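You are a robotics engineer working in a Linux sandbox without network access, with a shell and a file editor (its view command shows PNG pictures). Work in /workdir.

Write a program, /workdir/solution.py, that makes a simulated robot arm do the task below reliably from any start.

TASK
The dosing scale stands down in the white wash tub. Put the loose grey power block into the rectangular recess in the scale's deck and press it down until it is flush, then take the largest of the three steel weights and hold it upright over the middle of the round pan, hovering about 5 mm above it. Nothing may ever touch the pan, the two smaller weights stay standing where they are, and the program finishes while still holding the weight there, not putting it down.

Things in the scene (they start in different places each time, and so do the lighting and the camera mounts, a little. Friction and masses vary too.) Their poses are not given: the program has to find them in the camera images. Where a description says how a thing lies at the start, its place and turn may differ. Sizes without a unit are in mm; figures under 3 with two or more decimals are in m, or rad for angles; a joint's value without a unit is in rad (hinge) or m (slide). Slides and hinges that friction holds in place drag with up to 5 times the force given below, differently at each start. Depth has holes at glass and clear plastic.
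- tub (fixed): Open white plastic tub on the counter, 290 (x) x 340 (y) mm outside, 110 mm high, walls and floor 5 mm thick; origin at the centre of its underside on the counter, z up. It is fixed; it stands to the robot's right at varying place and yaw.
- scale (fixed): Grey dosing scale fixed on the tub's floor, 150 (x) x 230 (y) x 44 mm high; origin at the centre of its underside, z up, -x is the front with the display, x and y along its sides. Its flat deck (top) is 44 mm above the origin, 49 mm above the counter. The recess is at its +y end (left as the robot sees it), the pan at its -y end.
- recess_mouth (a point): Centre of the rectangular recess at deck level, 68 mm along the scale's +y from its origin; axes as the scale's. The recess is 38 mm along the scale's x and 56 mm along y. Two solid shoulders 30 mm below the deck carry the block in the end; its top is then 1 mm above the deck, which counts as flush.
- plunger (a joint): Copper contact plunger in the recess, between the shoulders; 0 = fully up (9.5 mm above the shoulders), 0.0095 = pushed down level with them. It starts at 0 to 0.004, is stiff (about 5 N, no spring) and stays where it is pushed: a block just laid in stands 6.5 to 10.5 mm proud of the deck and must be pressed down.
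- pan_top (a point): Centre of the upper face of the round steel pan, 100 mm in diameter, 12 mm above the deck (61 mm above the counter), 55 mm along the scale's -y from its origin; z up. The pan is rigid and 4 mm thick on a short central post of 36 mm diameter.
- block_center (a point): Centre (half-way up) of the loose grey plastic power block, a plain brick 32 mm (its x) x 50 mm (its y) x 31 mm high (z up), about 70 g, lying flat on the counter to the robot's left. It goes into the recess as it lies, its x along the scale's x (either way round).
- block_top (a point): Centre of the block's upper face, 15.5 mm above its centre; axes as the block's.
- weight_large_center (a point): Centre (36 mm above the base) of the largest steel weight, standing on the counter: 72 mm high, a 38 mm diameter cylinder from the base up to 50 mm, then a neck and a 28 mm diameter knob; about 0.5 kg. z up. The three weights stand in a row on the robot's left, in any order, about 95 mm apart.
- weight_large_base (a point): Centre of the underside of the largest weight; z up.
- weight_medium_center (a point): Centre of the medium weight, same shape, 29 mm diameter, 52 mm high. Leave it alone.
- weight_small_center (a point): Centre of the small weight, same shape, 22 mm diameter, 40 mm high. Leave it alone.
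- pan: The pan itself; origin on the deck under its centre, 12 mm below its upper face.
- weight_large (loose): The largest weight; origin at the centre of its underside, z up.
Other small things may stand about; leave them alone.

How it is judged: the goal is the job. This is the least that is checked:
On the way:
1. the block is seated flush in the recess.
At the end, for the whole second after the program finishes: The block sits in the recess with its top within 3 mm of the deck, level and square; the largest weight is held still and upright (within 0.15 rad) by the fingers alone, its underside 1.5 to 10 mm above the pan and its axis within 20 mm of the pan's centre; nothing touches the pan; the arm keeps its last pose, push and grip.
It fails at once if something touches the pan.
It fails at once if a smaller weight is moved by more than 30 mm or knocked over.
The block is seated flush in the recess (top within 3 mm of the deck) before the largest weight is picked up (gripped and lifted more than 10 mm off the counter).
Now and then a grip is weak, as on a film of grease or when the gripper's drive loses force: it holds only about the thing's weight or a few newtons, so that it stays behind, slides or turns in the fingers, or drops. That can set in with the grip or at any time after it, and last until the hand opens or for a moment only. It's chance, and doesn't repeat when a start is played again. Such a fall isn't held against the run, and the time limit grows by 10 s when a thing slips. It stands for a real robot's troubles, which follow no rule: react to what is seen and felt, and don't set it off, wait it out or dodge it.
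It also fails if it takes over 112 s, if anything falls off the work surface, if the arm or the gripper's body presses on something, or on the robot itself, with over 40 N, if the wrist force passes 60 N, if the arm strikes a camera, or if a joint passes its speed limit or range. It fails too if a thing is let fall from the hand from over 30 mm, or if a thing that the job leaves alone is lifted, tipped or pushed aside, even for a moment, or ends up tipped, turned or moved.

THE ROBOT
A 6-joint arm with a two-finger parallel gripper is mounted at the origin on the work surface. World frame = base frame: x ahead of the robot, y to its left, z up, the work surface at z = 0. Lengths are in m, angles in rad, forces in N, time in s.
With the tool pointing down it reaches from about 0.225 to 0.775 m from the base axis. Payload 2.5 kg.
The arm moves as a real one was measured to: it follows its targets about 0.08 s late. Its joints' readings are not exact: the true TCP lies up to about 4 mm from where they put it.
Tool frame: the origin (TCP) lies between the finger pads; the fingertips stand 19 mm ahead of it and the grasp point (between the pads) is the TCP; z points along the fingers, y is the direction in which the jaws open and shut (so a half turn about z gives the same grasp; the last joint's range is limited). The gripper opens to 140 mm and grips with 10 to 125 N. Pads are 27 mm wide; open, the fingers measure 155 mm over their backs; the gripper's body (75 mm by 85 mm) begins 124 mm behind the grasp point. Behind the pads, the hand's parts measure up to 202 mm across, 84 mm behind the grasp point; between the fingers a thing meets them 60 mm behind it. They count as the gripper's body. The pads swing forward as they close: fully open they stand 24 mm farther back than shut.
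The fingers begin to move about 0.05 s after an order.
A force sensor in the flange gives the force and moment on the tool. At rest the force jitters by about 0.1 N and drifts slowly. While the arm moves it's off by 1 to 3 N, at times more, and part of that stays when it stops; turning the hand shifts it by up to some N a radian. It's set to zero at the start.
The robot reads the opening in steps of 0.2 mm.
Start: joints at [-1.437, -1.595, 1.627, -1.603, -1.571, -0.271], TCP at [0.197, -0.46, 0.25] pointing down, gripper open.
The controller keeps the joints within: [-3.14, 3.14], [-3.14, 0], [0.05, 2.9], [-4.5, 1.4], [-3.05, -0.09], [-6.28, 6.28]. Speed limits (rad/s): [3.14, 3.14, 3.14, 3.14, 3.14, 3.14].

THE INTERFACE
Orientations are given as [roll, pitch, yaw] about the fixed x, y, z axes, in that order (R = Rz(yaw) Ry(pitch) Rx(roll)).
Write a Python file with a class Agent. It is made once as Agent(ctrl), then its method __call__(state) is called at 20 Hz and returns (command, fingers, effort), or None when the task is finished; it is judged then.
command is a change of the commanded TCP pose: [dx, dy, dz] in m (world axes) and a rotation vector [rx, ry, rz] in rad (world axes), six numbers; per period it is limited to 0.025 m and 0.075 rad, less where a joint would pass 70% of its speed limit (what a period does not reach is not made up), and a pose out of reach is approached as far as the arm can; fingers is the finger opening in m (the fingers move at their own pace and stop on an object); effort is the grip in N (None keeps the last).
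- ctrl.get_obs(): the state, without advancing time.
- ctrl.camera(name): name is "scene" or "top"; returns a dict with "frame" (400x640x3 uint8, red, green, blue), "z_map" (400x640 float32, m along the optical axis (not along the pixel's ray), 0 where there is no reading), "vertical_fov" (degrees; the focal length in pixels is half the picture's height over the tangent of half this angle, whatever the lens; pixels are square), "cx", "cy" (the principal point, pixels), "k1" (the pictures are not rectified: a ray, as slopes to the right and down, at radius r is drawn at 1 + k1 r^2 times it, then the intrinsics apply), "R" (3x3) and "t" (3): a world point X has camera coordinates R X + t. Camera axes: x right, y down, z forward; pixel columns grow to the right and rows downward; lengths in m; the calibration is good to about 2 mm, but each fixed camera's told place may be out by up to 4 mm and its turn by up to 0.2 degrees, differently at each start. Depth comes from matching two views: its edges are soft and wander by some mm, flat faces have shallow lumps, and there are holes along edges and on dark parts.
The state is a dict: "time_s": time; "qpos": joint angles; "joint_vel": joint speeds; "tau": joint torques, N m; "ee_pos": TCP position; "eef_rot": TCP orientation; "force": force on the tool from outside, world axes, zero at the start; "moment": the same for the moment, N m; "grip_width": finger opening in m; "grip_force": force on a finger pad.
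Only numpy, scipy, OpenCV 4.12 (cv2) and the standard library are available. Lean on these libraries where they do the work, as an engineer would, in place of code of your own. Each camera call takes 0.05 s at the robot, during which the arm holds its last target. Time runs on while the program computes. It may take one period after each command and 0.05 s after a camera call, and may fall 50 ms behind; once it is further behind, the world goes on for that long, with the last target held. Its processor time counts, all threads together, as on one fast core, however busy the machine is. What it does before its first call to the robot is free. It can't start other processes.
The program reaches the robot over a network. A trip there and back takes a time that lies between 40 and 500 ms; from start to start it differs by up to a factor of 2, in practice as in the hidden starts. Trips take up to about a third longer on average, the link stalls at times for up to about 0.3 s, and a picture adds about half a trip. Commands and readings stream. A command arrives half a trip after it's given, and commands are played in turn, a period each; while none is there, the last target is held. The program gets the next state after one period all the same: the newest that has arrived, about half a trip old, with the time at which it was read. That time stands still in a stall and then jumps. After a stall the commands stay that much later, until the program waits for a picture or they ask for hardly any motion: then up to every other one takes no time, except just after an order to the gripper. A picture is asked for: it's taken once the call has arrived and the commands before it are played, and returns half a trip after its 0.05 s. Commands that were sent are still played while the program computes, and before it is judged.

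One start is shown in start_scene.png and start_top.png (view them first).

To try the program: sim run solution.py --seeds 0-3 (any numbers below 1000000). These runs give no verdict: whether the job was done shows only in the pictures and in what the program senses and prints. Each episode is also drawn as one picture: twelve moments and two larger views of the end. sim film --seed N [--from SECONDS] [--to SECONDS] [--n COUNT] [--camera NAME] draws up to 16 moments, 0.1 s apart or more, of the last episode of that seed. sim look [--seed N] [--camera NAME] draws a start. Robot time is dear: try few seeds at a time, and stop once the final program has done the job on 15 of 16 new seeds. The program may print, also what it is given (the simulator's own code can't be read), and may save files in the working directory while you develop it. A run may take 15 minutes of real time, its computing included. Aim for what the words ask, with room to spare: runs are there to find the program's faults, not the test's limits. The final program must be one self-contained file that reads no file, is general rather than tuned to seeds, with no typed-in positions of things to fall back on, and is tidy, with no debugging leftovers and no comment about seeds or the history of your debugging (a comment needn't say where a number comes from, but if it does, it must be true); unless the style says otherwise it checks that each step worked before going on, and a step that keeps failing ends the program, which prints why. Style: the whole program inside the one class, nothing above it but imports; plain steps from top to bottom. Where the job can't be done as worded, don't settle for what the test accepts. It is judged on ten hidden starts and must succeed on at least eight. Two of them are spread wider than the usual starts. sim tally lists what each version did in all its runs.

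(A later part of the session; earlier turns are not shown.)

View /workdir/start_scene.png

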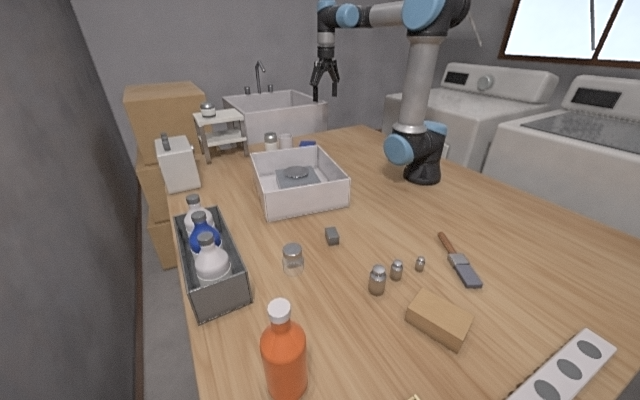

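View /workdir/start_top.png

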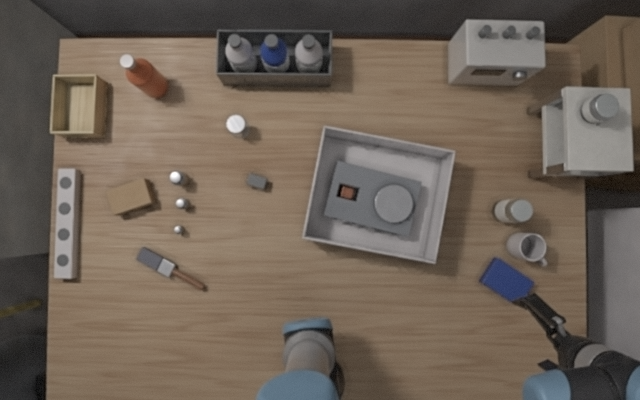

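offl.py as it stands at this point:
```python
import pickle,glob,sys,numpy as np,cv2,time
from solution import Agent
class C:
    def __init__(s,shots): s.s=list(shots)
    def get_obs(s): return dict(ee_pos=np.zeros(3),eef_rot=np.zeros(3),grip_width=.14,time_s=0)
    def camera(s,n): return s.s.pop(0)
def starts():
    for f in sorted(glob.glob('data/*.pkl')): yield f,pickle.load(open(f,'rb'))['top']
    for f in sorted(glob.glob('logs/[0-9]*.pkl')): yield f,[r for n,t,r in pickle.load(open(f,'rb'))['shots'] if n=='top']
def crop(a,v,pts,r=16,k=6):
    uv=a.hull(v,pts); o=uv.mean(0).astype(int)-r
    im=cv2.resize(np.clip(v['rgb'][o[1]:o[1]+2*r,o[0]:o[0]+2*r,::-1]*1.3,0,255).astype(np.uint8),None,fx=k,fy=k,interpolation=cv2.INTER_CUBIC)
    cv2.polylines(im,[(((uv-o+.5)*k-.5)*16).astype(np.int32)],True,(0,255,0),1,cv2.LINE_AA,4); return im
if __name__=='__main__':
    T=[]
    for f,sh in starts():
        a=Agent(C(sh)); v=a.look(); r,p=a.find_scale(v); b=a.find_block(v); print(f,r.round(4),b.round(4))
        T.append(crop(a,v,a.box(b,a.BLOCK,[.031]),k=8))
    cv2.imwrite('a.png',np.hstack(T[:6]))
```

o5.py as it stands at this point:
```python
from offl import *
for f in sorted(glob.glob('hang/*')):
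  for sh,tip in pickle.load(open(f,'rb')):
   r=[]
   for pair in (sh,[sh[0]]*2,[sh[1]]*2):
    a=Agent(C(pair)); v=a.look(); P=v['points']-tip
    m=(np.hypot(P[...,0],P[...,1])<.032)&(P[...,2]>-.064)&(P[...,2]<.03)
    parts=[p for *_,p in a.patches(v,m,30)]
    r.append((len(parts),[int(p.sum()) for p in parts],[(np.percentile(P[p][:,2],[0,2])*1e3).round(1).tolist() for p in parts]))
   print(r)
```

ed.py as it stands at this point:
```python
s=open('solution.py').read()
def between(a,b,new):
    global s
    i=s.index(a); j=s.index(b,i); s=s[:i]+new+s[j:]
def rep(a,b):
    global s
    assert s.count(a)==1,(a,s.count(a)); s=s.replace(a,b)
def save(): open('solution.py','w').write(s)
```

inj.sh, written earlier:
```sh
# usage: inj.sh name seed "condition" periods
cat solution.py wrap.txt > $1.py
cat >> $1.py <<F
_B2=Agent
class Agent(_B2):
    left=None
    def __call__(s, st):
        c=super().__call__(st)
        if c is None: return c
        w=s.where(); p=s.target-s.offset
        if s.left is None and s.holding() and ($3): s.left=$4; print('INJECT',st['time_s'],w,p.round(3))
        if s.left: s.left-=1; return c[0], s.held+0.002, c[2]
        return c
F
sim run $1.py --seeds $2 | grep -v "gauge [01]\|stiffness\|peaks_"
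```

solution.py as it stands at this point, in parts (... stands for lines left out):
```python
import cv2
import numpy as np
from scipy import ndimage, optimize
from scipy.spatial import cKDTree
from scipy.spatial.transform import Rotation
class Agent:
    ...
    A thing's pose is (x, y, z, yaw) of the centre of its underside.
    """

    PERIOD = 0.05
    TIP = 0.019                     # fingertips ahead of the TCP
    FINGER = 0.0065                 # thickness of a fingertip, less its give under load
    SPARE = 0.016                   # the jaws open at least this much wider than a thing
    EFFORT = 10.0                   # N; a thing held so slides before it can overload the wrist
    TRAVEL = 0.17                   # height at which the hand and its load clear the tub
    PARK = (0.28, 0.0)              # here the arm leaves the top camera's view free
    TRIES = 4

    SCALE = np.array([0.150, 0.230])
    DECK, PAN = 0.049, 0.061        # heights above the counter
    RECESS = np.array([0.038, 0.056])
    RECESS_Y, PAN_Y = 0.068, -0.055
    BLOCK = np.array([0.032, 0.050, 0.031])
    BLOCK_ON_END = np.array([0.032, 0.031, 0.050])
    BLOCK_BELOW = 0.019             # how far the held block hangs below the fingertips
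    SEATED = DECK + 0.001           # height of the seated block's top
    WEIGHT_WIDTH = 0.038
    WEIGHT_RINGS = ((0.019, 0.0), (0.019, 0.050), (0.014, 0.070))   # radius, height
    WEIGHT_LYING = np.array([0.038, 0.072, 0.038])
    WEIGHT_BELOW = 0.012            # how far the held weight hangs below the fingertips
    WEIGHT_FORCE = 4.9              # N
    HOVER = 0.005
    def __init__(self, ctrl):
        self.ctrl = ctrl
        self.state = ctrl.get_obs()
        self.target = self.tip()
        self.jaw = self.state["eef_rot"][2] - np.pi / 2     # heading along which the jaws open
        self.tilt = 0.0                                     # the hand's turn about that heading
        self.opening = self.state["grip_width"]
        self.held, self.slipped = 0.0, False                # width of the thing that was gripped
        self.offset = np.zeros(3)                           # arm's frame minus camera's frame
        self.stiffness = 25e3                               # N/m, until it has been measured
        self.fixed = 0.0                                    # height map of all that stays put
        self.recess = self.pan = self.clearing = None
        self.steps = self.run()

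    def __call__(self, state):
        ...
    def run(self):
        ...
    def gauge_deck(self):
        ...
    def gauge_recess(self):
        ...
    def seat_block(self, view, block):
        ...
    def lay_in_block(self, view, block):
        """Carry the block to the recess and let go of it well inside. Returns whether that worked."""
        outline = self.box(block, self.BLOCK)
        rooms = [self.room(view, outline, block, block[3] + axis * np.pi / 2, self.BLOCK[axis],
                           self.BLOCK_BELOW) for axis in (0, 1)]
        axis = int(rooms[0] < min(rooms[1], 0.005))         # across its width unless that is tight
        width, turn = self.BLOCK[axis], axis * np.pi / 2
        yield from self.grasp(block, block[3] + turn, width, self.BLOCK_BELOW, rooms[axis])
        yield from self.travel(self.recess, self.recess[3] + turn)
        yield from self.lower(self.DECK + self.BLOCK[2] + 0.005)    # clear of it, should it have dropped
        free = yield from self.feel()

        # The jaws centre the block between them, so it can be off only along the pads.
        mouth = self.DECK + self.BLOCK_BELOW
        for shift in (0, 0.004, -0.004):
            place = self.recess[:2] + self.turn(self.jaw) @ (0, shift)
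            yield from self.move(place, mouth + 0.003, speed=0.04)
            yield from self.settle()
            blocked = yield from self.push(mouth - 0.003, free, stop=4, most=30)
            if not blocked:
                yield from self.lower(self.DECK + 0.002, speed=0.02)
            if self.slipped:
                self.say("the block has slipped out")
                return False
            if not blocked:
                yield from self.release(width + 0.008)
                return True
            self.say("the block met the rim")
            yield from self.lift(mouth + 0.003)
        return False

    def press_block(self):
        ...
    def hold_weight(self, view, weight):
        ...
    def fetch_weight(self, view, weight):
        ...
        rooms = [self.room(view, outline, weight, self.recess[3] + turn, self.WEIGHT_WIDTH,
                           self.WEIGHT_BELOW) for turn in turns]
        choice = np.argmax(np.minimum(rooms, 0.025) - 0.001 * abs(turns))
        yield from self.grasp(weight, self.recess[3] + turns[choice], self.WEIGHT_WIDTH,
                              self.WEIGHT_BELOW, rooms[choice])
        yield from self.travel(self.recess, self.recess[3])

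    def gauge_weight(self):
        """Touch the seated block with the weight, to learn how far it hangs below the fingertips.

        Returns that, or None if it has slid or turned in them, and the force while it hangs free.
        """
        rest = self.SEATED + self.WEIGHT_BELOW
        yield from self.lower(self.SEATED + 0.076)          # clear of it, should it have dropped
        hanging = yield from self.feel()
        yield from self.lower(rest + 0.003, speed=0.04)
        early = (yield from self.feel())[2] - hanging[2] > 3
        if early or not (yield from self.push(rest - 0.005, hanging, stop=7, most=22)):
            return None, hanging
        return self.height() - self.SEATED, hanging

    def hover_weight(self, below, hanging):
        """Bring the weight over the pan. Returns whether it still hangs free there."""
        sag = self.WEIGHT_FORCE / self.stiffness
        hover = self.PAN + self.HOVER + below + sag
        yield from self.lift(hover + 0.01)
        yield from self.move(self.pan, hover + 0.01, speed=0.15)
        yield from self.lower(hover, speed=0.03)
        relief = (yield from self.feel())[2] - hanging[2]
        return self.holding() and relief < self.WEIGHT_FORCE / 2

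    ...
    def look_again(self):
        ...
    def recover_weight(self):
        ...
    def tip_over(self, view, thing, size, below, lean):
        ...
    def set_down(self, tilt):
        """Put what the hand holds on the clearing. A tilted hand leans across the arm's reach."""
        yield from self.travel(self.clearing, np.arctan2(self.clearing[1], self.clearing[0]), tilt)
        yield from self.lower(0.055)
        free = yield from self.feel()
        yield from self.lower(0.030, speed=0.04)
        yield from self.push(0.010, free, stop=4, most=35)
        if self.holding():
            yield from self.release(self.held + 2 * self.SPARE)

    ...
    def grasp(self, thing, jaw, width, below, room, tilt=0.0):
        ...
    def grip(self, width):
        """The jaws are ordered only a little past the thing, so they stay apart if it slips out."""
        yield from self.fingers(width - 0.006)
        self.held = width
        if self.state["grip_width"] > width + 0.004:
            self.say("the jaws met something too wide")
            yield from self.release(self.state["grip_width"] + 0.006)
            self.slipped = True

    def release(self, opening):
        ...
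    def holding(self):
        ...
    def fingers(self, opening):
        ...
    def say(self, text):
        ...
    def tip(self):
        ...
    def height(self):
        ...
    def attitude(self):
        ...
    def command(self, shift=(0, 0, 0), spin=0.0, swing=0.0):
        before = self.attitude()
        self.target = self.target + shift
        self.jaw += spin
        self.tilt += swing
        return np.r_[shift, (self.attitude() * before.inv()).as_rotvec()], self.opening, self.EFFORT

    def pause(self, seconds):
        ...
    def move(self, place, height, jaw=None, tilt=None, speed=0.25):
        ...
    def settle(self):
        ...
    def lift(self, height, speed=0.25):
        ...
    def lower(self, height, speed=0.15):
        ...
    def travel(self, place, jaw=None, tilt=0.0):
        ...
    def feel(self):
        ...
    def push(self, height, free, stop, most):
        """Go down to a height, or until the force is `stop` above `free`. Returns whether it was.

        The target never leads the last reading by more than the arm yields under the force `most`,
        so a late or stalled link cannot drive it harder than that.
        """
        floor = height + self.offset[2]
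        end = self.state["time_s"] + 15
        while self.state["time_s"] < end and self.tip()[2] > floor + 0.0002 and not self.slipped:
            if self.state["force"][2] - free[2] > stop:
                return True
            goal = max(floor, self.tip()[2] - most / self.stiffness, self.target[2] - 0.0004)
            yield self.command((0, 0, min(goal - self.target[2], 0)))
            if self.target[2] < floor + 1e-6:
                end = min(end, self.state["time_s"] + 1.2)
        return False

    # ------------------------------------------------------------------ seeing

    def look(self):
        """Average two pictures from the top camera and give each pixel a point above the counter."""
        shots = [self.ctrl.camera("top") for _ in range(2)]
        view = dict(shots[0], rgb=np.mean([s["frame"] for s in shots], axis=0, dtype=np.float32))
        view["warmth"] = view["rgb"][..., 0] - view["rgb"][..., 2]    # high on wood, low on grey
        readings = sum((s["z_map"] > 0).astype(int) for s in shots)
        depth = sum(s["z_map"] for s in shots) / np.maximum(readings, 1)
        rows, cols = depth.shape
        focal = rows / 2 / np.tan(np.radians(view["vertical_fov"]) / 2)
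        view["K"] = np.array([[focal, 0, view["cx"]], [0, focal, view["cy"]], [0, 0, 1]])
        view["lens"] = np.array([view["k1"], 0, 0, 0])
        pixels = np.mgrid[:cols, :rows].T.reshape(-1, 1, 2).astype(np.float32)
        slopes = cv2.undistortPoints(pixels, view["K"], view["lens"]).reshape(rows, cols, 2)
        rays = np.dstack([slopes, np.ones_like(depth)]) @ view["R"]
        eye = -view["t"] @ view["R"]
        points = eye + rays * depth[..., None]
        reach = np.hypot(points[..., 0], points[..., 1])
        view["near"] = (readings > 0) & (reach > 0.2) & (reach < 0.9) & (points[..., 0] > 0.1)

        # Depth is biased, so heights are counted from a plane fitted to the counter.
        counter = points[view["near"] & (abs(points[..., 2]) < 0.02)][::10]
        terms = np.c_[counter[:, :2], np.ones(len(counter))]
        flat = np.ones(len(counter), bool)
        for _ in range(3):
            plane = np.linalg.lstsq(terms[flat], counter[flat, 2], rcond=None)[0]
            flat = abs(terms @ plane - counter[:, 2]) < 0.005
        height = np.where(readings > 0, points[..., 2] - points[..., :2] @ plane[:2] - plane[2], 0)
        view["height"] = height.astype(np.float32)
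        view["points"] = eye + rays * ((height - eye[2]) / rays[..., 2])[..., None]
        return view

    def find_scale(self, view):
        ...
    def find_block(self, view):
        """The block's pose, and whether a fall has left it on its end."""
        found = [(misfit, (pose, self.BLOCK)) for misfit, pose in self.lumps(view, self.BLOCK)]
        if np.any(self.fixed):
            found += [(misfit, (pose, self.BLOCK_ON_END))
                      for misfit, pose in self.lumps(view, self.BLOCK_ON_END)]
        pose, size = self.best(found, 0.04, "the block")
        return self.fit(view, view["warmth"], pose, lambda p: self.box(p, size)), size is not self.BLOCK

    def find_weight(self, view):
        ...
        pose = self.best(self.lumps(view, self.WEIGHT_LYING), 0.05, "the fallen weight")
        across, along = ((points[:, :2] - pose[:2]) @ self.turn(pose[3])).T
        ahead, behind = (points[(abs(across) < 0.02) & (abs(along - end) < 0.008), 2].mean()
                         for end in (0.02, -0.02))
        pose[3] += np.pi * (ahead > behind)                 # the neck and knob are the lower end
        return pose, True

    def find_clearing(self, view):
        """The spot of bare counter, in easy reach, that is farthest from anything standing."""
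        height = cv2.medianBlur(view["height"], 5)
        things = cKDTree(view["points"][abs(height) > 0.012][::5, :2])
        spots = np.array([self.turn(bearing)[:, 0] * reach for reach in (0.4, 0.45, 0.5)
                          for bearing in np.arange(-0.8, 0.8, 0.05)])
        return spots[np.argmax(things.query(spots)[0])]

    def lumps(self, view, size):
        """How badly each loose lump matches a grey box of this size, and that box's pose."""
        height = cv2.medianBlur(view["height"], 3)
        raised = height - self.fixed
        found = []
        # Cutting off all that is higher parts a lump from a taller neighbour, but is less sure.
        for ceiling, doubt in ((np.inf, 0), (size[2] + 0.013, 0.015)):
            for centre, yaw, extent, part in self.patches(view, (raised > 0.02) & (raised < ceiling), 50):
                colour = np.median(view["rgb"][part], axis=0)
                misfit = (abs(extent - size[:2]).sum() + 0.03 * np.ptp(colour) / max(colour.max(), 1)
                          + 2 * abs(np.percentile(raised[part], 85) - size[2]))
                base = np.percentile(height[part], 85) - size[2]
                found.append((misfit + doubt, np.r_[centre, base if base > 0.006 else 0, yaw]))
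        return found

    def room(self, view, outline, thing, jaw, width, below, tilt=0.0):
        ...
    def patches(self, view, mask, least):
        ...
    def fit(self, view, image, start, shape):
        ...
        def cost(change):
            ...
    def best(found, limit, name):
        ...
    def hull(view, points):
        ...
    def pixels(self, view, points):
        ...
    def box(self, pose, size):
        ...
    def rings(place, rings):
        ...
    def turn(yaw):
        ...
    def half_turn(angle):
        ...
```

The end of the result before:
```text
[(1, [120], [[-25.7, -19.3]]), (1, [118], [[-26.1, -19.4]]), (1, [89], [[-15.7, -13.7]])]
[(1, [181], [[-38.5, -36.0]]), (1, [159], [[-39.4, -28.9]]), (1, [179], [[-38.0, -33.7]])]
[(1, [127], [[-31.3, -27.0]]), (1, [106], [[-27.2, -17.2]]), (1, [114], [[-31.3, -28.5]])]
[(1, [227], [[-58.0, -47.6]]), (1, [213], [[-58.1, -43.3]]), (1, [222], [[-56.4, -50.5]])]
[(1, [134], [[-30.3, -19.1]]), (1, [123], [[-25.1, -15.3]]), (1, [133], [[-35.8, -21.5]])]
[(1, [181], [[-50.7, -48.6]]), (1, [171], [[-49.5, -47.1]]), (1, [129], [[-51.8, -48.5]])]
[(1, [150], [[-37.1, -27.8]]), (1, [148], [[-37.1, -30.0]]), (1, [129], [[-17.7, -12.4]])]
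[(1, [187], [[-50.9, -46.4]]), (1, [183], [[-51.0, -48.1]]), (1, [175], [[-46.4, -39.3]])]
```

```bash
cd /workdir; cat > o5.py <<'E'
from offl import *
from scipy import ndimage
for f in sorted(glob.glob('hang/*')):
  for sh,tip in pickle.load(open(f,'rb')):
   r=[]
   for pair in (sh,[sh[0]]*2,[sh[1]]*2):
    a=Agent(C(pair)); v=a.look(); P=v['points']-tip
    m=v['near']&(np.hypot(P[...,0],P[...,1])<.035)&(P[...,2]>-.064)&(P[...,2]<.03)
    g=ndimage.morphological_gradient(pair[0]['z_map'],3)
    c=m&(g<0.02); e=ndimage.binary_erosion(m,np.ones((3,3)))
    r.append((int(c.sum()),(np.sort(P[c][:,2])[[0,2]]*1e3).round(1).tolist(),int(e.sum()),(np.sort(P[e][:,2])[[0,2]]*1e3).round(1).tolist()))
   print(r)
E
python3 o5.py
```

```text
[(78, [-2.2, -1.7], 79, [-7.9, -6.1]), (79, [-2.7, -2.5], 78, [-8.0, -6.6]), (61, [-1.9, -1.0], 52, [-5.4, -3.2])]
[(110, [-21.6, -20.7], 132, [-26.7, -23.8]), (109, [-21.6, -21.0], 116, [-22.4, -21.4]), (107, [-20.6, -20.1], 116, [-24.1, -22.3])]
[(67, [0.1, 1.7], 84, [-12.1, -8.4]), (67, [-0.5, 1.7], 60, [-2.1, -1.3]), (72, [-2.4, 1.6], 61, [-8.6, -7.3])]
[(143, [-30.9, -29.0], 164, [-36.9, -32.7]), (143, [-29.8, -27.9], 137, [-34.9, -30.4]), (154, [-26.6, -24.7], 156, [-35.4, -33.0])]
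[(85, [-4.5, -0.2], 93, [-8.3, -5.7]), (84, [-5.4, -0.7], 82, [-6.4, -4.4]), (80, [-4.2, -0.5], 89, [-10.4, -7.3])]
[(91, [-22.9, -19.4], 129, [-32.7, -31.2]), (91, [-23.4, -19.4], 116, [-33.3, -30.5]), (99, [-19.3, -16.7], 122, [-31.9, -22.6])]
[(95, [-7.5, -2.7], 99, [-13.9, -7.5]), (96, [-7.1, -2.4], 97, [-13.9, -7.3]), (87, [-3.2, -2.1], 84, [-4.8, -3.2])]
[(92, [-22.8, -19.3], 130, [-33.0, -30.1]), (92, [-22.2, -19.8], 124, [-31.7, -29.8]), (99, [-23.6, -22.9], 114, [-31.4, -25.3])]
```

```bash
cd /workdir; python3 - <<'E'
from ed import *
rep("EFFORT = 10.0                   # N; a thing held so slides before it can overload the wrist","GRIP, SPREAD = 15.0, 10.0       # N, for holding a thing and for gauging the recess")
rep('''self.opening = self.state["grip_width"]\n''','''self.opening, self.effort = self.state["grip_width"], self.SPREAD\n''')
rep("self.opening, self.EFFORT","self.opening, self.effort")
rep("        yield from self.fingers(width - 0.006)","        self.effort = self.GRIP\n        yield from self.fingers(width - 0.006)")
between("    def gauge_weight","    def hover_weight",'''    def gauge_weight(self):
        """Touch the seated block with the weight, to learn how far it hangs below the fingertips.

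        Returns that, or None if it has slid or turned in them, and the force while it hangs free.
        """
        yield from self.lower(self.SEATED + 0.085)          # clear of it, should it have dropped
        hanging = yield from self.feel()
        if self.slipped:
            return None, hanging
        yield from self.lower(self.SEATED + max(self.see_overhang(), self.WEIGHT_BELOW) + 0.007)
        floor = self.SEATED + self.WEIGHT_BELOW - 0.006
        touched = yield from self.push(floor, hanging, stop=7, most=28)
        below = self.height() - self.SEATED
        return (below if touched and below < self.WEIGHT_BELOW + 0.003 else None), hanging

''')
rep('''        yield from self.lower(0.055)
        free = yield from self.feel()
        yield from self.lower(0.030, speed=0.04)
''','''        yield from self.lower(0.036)
        free = yield from self.feel()
''')
rep('self.state["time_s"] + 15','self.state["time_s"] + 25')
rep('''    def look(self):
        """Average two pictures from the top camera and give each pixel a point above the counter."""
        shots = [self.ctrl.camera("top") for _ in range(2)]''','''    def look(self, camera="top", count=2):
        """Average some pictures and give each pixel its point above the counter."""
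        shots = [self.ctrl.camera(camera) for _ in range(count)]''')
rep('''    def find_clearing(''','''    def see_overhang(self):
        """Roughly how far the held weight hangs below the fingertips; the most it can, if unseen."""
        view = self.look("scene", count=1)
        smooth = ndimage.morphological_gradient(view["z_map"], 3) < 0.02
        x, y, z = (view["points"][view["near"] & smooth] - self.tip()).T
        heights = np.sort(z[(np.hypot(x, y) < 0.035) & (z > -0.07) & (z < 0.03)])
        if len(heights) < 20:
            return self.WEIGHT_RINGS[1][1]
        return 0.011 - heights[2]                           # the smooth part ends above the edge

    def find_clearing(''')
save()
s=open('wrap.txt').read()
s=s.replace("    def where(s):","    def see_overhang(s):\n        r=super().see_overhang(); print('     seen %.4f'%r); return r\n    def where(s):")
open('wrap.txt','w').write(s)
E
bash inj.sh iB 1 "'fetch_weight/travel/move' in w and p[1]<0.25" 1 > B.txt &
bash inj.sh iF 9 "'hover_weight/move' in w and p[1]<s.pan[1]+0.03" 1 > F.txt &
bash inj.sh iD 7 "'fetch_weight/travel/move' in w and p[1]<0.15" 1 > D.txt; wait; cat B.txt D.txt F.txt
```

```text
seed 1: ran (64.15 s, 0.17 s of it while the program computed)
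  peaks (forces smoothed over 0.04 s; joint_speed as a share of its limit): {'wrist_N': 21.35, 'joint_speed': 0.42}
  printed:
         the scale [0.0072] / 0.05
         the block [0.0074, 0.0224] / 0.04
         the largest weight [0.009, 0.0241] / 0.022
     19.6 s  the arm's frame is [ 1.4 -8.8 -1.1] mm from the camera's
         grasp [ 0.374  0.308  0.    -0.02 ] room 0.018 k 22886
     40.2 s  pressed to 1.1 mm above the deck with 14 N
         grasp [0.576 0.379 0.   ] room 0.027 k 22886
    INJECT 45.8917 hold_weight/fetch_weight/travel/move [0.563 0.239 0.17 ]
         seen 0.0345
         below None
     51.8 s  the weight has shifted in the fingers
         seen 0.0085
         below 0.012
     61.6 s  the block is flush and the weight hovers over the pan
    logs/19093478.pkl
seed 1 drawn, picture: /workdir/pics/film_43_1.png
1 run
seed 7: ran (64.19 s, 0.32 s of it while the program computed)
  peaks (forces smoothed over 0.04 s; joint_speed as a share of its limit): {'wrist_N': 28.59, 'joint_speed': 0.42}
  printed:
         the scale [0.009] / 0.05
         the block [0.0085, 0.0235] / 0.04
         the largest weight [0.0122, 0.0249] / 0.022
     19.3 s  the arm's frame is [-2.   0.2 -1.4] mm from the camera's
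         grasp [ 0.4    0.211  0.    -0.245] room 0.086 k 30351
     39.8 s  pressed to 1.1 mm above the deck with 17 N
         grasp [0.506 0.417 0.   ] room 0.034 k 30351
    INJECT 46.6417 hold_weight/fetch_weight/travel/move [0.48  0.149 0.17 ]
         F 47.09 eight/fetch_weight/travel/move 169.9 [  7.  -2. -29.] 0.03657 19.7
         seen 0.0293
         below None
     52.1 s  the weight has shifted in the fingers
         seen 0.0096
         below 0.0122
     61.8 s  the block is flush and the weight hovers over the pan
    logs/19101069.pkl
seed 7 drawn, picture: /workdir/pics/film_41_7.png
1 run
seed 9: ran (70.35 s, 0.38 s of it while the program computed)
  peaks (forces smoothed over 0.04 s; joint_speed as a share of its limit): {'wrist_N': 43.41, 'joint_speed': 0.43}
  printed:
         the scale [0.0054] / 0.05
         the block [0.0138, 0.0288] / 0.04
         the largest weight [0.0111, 0.0259] / 0.022
         F 13.07 gauge_recess/fingers 41.9 [-24.  -2.  18.] 0.01012 10.3
     18.1 s  the arm's frame is [-7.4 -3.9 -1.2] mm from the camera's
         grasp [ 0.606  0.275  0.    -0.823] room 0.047 k 24377
     38.3 s  pressed to 1.1 mm above the deck with 14 N
         grasp [0.368 0.281 0.   ] room 0.054 k 24377
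         seen 0.0091
         below 0.0121
    INJECT 50.8417 hold_weight/hover_weight/move [ 0.531 -0.184  0.088]
         F 51.69 ight/hover_weight/lower/settle 86.3 [-12.   5.  37.] 0.03703 19.4
         F 51.78 ight/hover_weight/lower/settle 83.3 [-13.   4.  40.] 0.03703 20.9
         F 51.88 ight/hover_weight/lower/settle 81.9 [-14.   4.  42.] 0.03703 21.8
         F 51.99 ight/hover_weight/lower/settle 81.9 [-14.   4.  42.] 0.03703 21.8
         F 52.07 ight/hover_weight/lower/settle 81.9 [-14.   4.  42.] 0.03703 21.7
         F 52.13 ight/hover_weight/lower/settle 81.9 [-14.   4.  42.] 0.03703 21.7
         F 52.27 ight/hover_weight/lower/settle 81.9 [-14.   4.  42.] 0.03703 21.7
         F 52.39 ight/hover_weight/lower/settle 81.9 [-14.   4.  42.] 0.03703 21.7
         F 52.48 ight/hover_weight/lower/settle 81.9 [-14.   4.  42.] 0.03703 21.7
         F 52.58 ight/hover_weight/lower/settle 81.9 [-14.   5.  42.] 0.03703 21.7
         F 52.67 ight/hover_weight/lower/settle 81.9 [-14.   4.  42.] 0.03703 21.7
         F 52.78 ight/hover_weight/lower/settle 81.9 [-14.   4.  42.] 0.03703 21.7
         F 52.84 ight/hover_weight/lower/settle 81.9 [-14.   4.  42.] 0.03703 21.7
         F 52.97 hold_weight/hover_weight/feel 81.9 [-14.   4.  42.] 0.03703 21.7
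         F 53.09 hold_weight/hover_weight/feel 81.9 [-14.   4.  42.] 0.03703 21.7
     53.2 s  the weight does not hang free
         F 53.18 hold_weight/travel/lift/move 81.9 [-14.   4.  42.] 0.03703 21.7
         F 53.28 hold_weight/travel/lift/move 81.9 [-14.   4.  42.] 0.03703 21.7
         F 53.39 hold_weight/travel/lift/move 81.9 [-14.   4.  42.] 0.03703 21.7
         F 53.48 hold_weight/travel/lift/move 81.9 [-14.   4.  42.] 0.03703 21.7
         seen 0.0212
         below None
     59.3 s  the weight has shifted in the fingers
         seen 0.0114
         below 0.0121
     68.0 s  the block is flush and the weight hovers over the pan
    logs/19108878.pkl
seed 9 drawn, picture: /workdir/pics/film_42_9.png
1 run
```

```bash
cd /workdir; python3 - <<'E'
from ed import *
rep("""        yield from self.lower(self.DECK + self.BLOCK[2] + 0.005)    # clear of it, should it have dropped
""","""        yield from self.lower(self.DECK + 0.036)            # clear of it, should it have dropped
""")
rep("""            for centre, yaw, extent, part in self.patches(view, (raised > 0.02) & (raised < ceiling), 50):
""","""            mask = (raised > 0.02) & (raised < ceiling)
            for centre, yaw, extent, part in self.patches(view, mask, least=50):
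""")
rep("""        return self.fit(view, view["warmth"], pose, lambda p: self.box(p, size)), size is not self.BLOCK
""","""        pose = self.fit(view, view["warmth"], pose, lambda p: self.box(p, size))
        return pose, size is self.BLOCK_ON_END
""")
rep('''        """Touch the seated block''','''        """Touch the seated block''')
rep('''        yield from self.lift(hover + 0.01)
''','''        self.say(f"the weight hangs {below * 1000:.1f} mm below the fingertips")
        yield from self.lift(hover + 0.01)
''')
save()
E
awk 'length>104' solution.py; wc -l solution.py; sim run solution.py --seeds 100-107
```

```text
629 solution.py
seed 100: ran (57.74 s, 0.23 s of it while the program computed)
  peaks (forces smoothed over 0.04 s; joint_speed as a share of its limit): {'wrist_N': 17.64, 'joint_speed': 0.42}
  printed:
     19.7 s  the arm's frame is [-1.4  3.3 -0.8] mm from the camera's
     40.3 s  pressed to 1.1 mm above the deck with 10 N
     53.7 s  the weight hangs 12.3 mm below the fingertips
     56.0 s  the block is flush and the weight hovers over the pan
seed 101: ran (59.08 s, 0.23 s of it while the program computed)
  peaks (forces smoothed over 0.04 s; joint_speed as a share of its limit): {'wrist_N': 25.44, 'joint_speed': 0.42}
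  printed:
     20.3 s  the arm's frame is [-3.2 -1.8 -1.2] mm from the camera's
     41.1 s  pressed to 1.1 mm above the deck with 15 N
     55.1 s  the weight hangs 11.9 mm below the fingertips
     57.4 s  the block is flush and the weight hovers over the pan
seed 102: ran (52.6 s, 0.22 s of it while the program computed)
  peaks (forces smoothed over 0.04 s; joint_speed as a share of its limit): {'wrist_N': 24.23, 'joint_speed': 0.48}
  printed:
     18.3 s  the arm's frame is [-5.9 -3.6 -1.1] mm from the camera's
     36.9 s  pressed to 1.1 mm above the deck with 15 N
     48.8 s  the weight hangs 11.7 mm below the fingertips
     51.0 s  the block is flush and the weight hovers over the pan
seed 103: ran (58.38 s, 0.23 s of it while the program computed)
  peaks (forces smoothed over 0.04 s; joint_speed as a share of its limit): {'wrist_N': 23.81, 'joint_speed': 0.42}
  printed:
     20.1 s  the arm's frame is [-2.5 -8.8 -0.9] mm from the camera's
     41.8 s  pressed to 1.1 mm above the deck with 12 N
     54.4 s  the weight hangs 12.0 mm below the fingertips
     56.7 s  the block is flush and the weight hovers over the pan
seed 104: ran (57.28 s, 0.23 s of it while the program computed)
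  peaks (forces smoothed over 0.04 s; joint_speed as a share of its limit): {'wrist_N': 18.42, 'joint_speed': 0.43}
  printed:
     19.7 s  the arm's frame is [ 1.5 -3.1 -0.9] mm from the camera's
     39.5 s  pressed to 1.2 mm above the deck with 13 N
     53.2 s  the weight hangs 12.0 mm below the fingertips
     55.6 s  the block is flush and the weight hovers over the pan
seed 105: ran (60.67 s, 0.24 s of it while the program computed)
  peaks (forces smoothed over 0.04 s; joint_speed as a share of its limit): {'wrist_N': 28.09, 'joint_speed': 0.46}
  printed:
     20.3 s  the arm's frame is [-7.9 -8.6 -1.4] mm from the camera's
     42.2 s  pressed to 1.1 mm above the deck with 17 N
     56.7 s  the weight hangs 11.5 mm below the fingertips
     59.0 s  the block is flush and the weight hovers over the pan
seed 106: ran (69.88 s, 0.29 s of it while the program computed)
  peaks (forces smoothed over 0.04 s; joint_speed as a share of its limit): {'wrist_N': 23.35, 'joint_speed': 0.43}
  printed:
     20.6 s  the arm's frame is [-2.1  0.8 -1.2] mm from the camera's
     27.3 s  the block has slipped out
     52.0 s  pressed to 1.1 mm above the deck with 15 N
     65.8 s  the weight hangs 11.8 mm below the fingertips
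     68.2 s  the block is flush and the weight hovers over the pan
seed 107: ran (53.58 s, 0.23 s of it while the program computed)
  peaks (forces smoothed over 0.04 s; joint_speed as a share of its limit): {'wrist_N': 24.11, 'joint_speed': 0.44}
  printed:
     18.5 s  the arm's frame is [-3.2  3.2 -1. ] mm from the camera's
     37.5 s  pressed to 1.1 mm above the deck with 14 N
     49.8 s  the weight hangs 11.8 mm below the fingertips
     51.9 s  the block is flush and the weight hovers over the pan
seed 100 drawn, picture: /workdir/pics/film_51_100.png
seed 101 drawn, picture: /workdir/pics/film_51_101.png
seed 102 drawn, picture: /workdir/pics/film_51_102.png
seed 103 drawn, picture: /workdir/pics/film_51_103.png
seed 104 drawn, picture: /workdir/pics/film_51_104.png
seed 105 drawn, picture: /workdir/pics/film_51_105.png
seed 106 drawn, picture: /workdir/pics/film_51_106.png
seed 107 drawn, picture: /workdir/pics/film_51_107.png
8 run
```

```bash
cd /workdir; sim run solution.py --seeds 108-115; cat > mont.py <<'E'
import cv2,glob,numpy as np
for name,seeds in (('a',range(100,108)),('b',range(108,116))):
    T=[]
    for s in seeds:
        im=cv2.imread(sorted(glob.glob(f'pics/film_*_{s}.png'))[-1])[675:]
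        t=np.hstack([im[70:330,60:520],im[100:360,720:1120]]); cv2.putText(t,str(s),(5,20),0,.7,(0,255,255),2); T.append(t)
    cv2.imwrite(name+'.png',np.vstack([np.hstack(T[i:i+2]) for i in range(0,8,2)]))
E
python3 mont.py
```

View /workdir/a.png

View /workdir/b.png

```text
seed 108: ran (50.37 s, 0.23 s of it while the program computed)
  peaks (forces smoothed over 0.04 s; joint_speed as a share of its limit): {'wrist_N': 23.98, 'joint_speed': 0.42}
  printed:
     17.2 s  the arm's frame is [-2.5  1.3 -1. ] mm from the camera's
     35.1 s  pressed to 1.1 mm above the deck with 14 N
     46.7 s  the weight hangs 12.0 mm below the fingertips
     48.8 s  the block is flush and the weight hovers over the pan
seed 109: ran (62.79 s, 0.28 s of it while the program computed)
  peaks (forces smoothed over 0.04 s; joint_speed as a share of its limit): {'wrist_N': 27.77, 'joint_speed': 0.44}
  printed:
     21.0 s  the arm's frame is [-0.6  4.6 -1.4] mm from the camera's
     44.9 s  pressed to 1.1 mm above the deck with 16 N
     58.9 s  the weight hangs 11.6 mm below the fingertips
     61.1 s  the block is flush and the weight hovers over the pan
seed 110: ran (52.43 s, 0.33 s of it while the program computed)
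  peaks (forces smoothed over 0.04 s; joint_speed as a share of its limit): {'wrist_N': 23.85, 'joint_speed': 0.43}
  printed:
     19.4 s  the arm's frame is [ 6.  -1.5 -0.9] mm from the camera's
     37.9 s  pressed to 1.1 mm above the deck with 11 N
     48.6 s  the weight hangs 12.3 mm below the fingertips
     50.8 s  the block is flush and the weight hovers over the pan
seed 111: ran (50.61 s, 0.12 s of it while the program computed)
  peaks (forces smoothed over 0.04 s; joint_speed as a share of its limit): {'wrist_N': 23.66, 'joint_speed': 0.42}
  printed:
     16.4 s  the arm's frame is [-1.8  4.8 -1. ] mm from the camera's
     34.2 s  pressed to 1.1 mm above the deck with 12 N
     46.9 s  the weight hangs 11.7 mm below the fingertips
     49.1 s  the block is flush and the weight hovers over the pan
seed 112: ran (69.18 s, 0.44 s of it while the program computed)
  peaks (forces smoothed over 0.04 s; joint_speed as a share of its limit): {'wrist_N': 22.03, 'joint_speed': 0.43}
  printed:
     17.8 s  the arm's frame is [-3.6 -5.4 -1.1] mm from the camera's
     35.2 s  pressed to 1.1 mm above the deck with 13 N
     41.2 s  the weight has slipped out
     50.4 s  the weight has slipped out
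     65.5 s  the weight hangs 11.9 mm below the fingertips
     67.6 s  the block is flush and the weight hovers over the pan
seed 113: ran (58.97 s, 0.26 s of it while the program computed)
  peaks (forces smoothed over 0.04 s; joint_speed as a share of its limit): {'wrist_N': 23.96, 'joint_speed': 0.42}
  printed:
     20.6 s  the arm's frame is [-5.2 -2.7 -1. ] mm from the camera's
     41.7 s  pressed to 1.1 mm above the deck with 14 N
     55.0 s  the weight hangs 11.6 mm below the fingertips
     57.3 s  the block is flush and the weight hovers over the pan
seed 114: ran (54.82 s, 0.24 s of it while the program computed)
  peaks (forces smoothed over 0.04 s; joint_speed as a share of its limit): {'wrist_N': 25.2, 'joint_speed': 0.47}
  printed:
     18.1 s  the arm's frame is [-1.3  4.1 -1.3] mm from the camera's
     38.7 s  pressed to 1.1 mm above the deck with 15 N
     51.1 s  the weight hangs 11.8 mm below the fingertips
     53.2 s  the block is flush and the weight hovers over the pan
seed 115: ran (47.7 s, 0.19 s of it while the program computed)
  peaks (forces smoothed over 0.04 s; joint_speed as a share of its limit): {'wrist_N': 23.84, 'joint_speed': 0.42}
  printed:
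     17.3 s  the arm's frame is [-3.2 -3.  -0.9] mm from the camera's
     33.9 s  pressed to 1.1 mm above the deck with 11 N
     44.1 s  the weight hangs 12.2 mm below the fingertips
     46.1 s  the block is flush and the weight hovers over the pan
seed 108 drawn, picture: /workdir/pics/film_59_108.png
seed 109 drawn, picture: /workdir/pics/film_59_109.png
seed 110 drawn, picture: /workdir/pics/film_59_110.png
seed 111 drawn, picture: /workdir/pics/film_59_111.png
seed 112 drawn, picture: /workdir/pics/film_59_112.png
seed 113 drawn, picture: /workdir/pics/film_59_113.png
seed 114 drawn, picture: /workdir/pics/film_59_114.png
seed 115 drawn, picture: /workdir/pics/film_59_115.png
8 run
```

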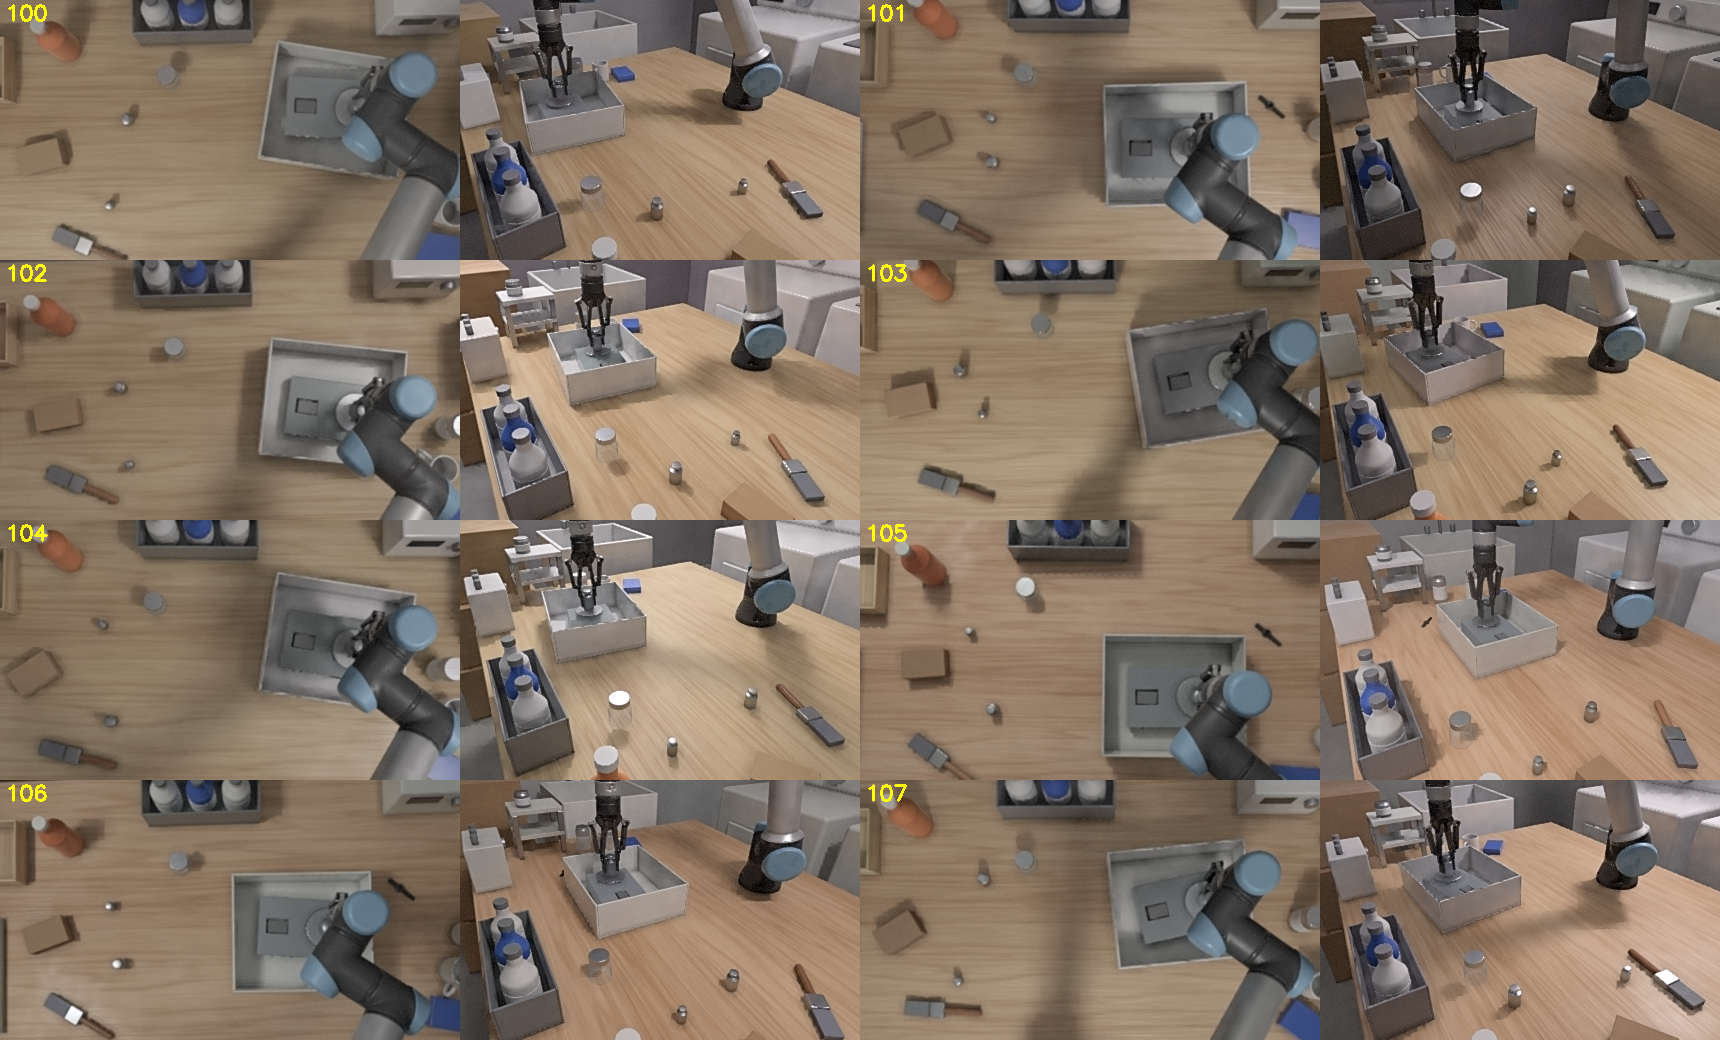

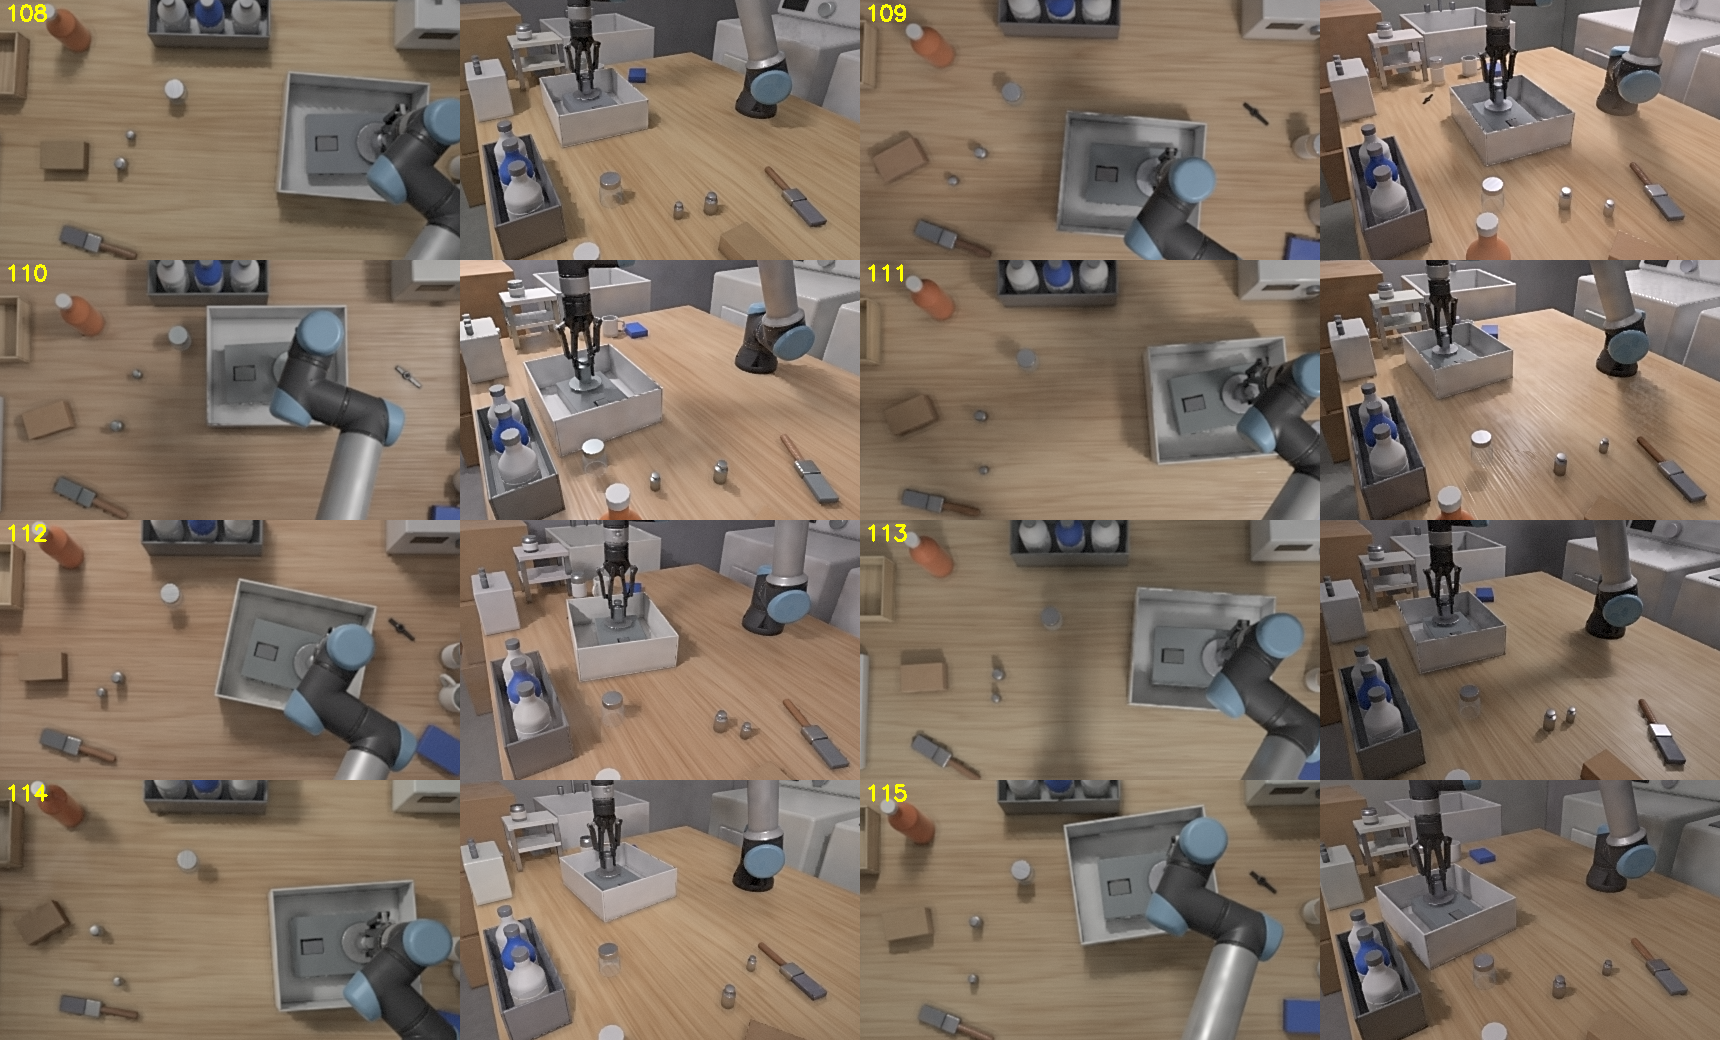

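```bash
cd /workdir; sim film --seed 106 --from 24.5 --to 30 --n 8; sim film --seed 112 --from 38 --to 53 --n 16; sim tally | tail -30; ls -t pics | head -2; python3 -c "
import cv2,numpy as np,glob
a=cv2.imread(glob.glob('pics/part_*_106.png')[-1]);b=cv2.imread(glob.glob('pics/part_*_112.png')[-1]);cv2.imwrite('a.png',np.vstack([a,b]))"; grep -n "seed\|print\|open(" solution.py
```

View /workdir/a.png

```text
picture: /workdir/pics/part_4_106.png
picture: /workdir/pics/part_5_112.png
versions 1-17: 28 runs
version 18, iD.py: 1 runs, on seeds 6; peak wrist force 19 N, highest fall 111 mm, largest shift of a thing to be left alone 0 mm
version 19, iD.py: 1 runs, on seeds 7; peak wrist force 60 N, highest fall 4 mm, largest shift of a thing to be left alone 0 mm
version 20, iM.py: 2 runs, on seeds 8-9; peak wrist force 25 N, highest fall 1 mm, largest shift of a thing to be left alone 0 mm
version 21, iD.py: 1 runs, on seeds 7; peak wrist force 61 N, highest fall 2 mm, largest shift of a thing to be left alone 0 mm
version 22, iD.py: 1 runs, on seeds 7; peak wrist force 60 N, highest fall 4 mm, largest shift of a thing to be left alone 0 mm
version 23, iM.py: 1 runs, on seeds 10; peak wrist force 23 N, highest fall 2 mm, largest shift of a thing to be left alone 0 mm
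version 24, iB.py: 1 runs, on seeds 3; peak wrist force 24 N, highest fall 106 mm, largest shift of a thing to be left alone 0 mm
version 25, iS.py: 4 runs, on seeds 1-4; peak wrist force 9 N, highest fall 5 mm, largest shift of a thing to be left alone 0 mm
version 26, iB.py: 1 runs, on seeds 1; peak wrist force 21 N, highest fall 2 mm, largest shift of a thing to be left alone 0 mm
version 27, iD.py: 1 runs, on seeds 7; peak wrist force 29 N, highest fall 2 mm, largest shift of a thing to be left alone 0 mm
version 28, iF.py: 1 runs, on seeds 9; peak wrist force 43 N, highest fall 4 mm, largest shift of a thing to be left alone 0 mm
version 29, solution.py as it stands: 16 runs, on seeds 100-115; peak wrist force 28 N, highest fall 4 mm, largest shift of a thing to be left alone 0 mm
part_5_112.png
part_4_106.png
339:        print(f"{self.state['time_s']:5.1f} s  {text}")
```

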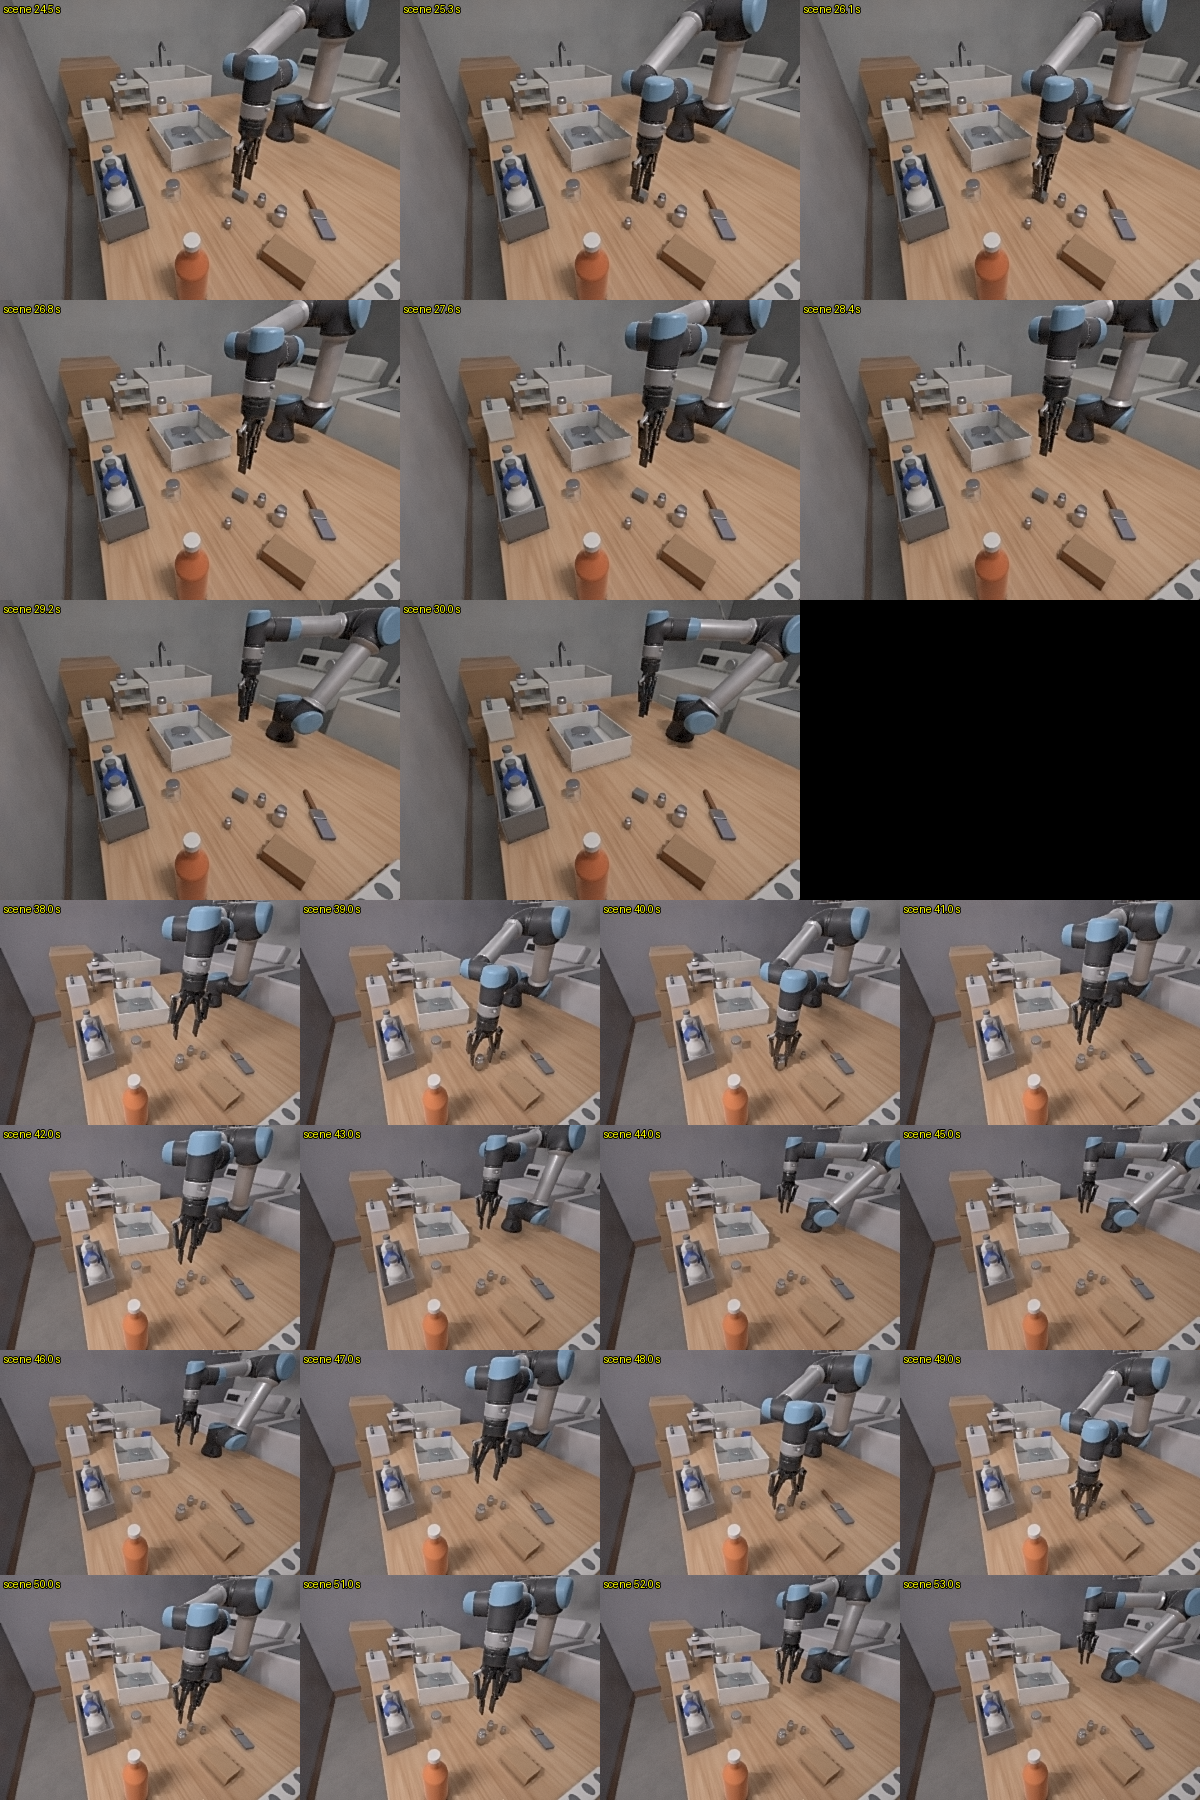

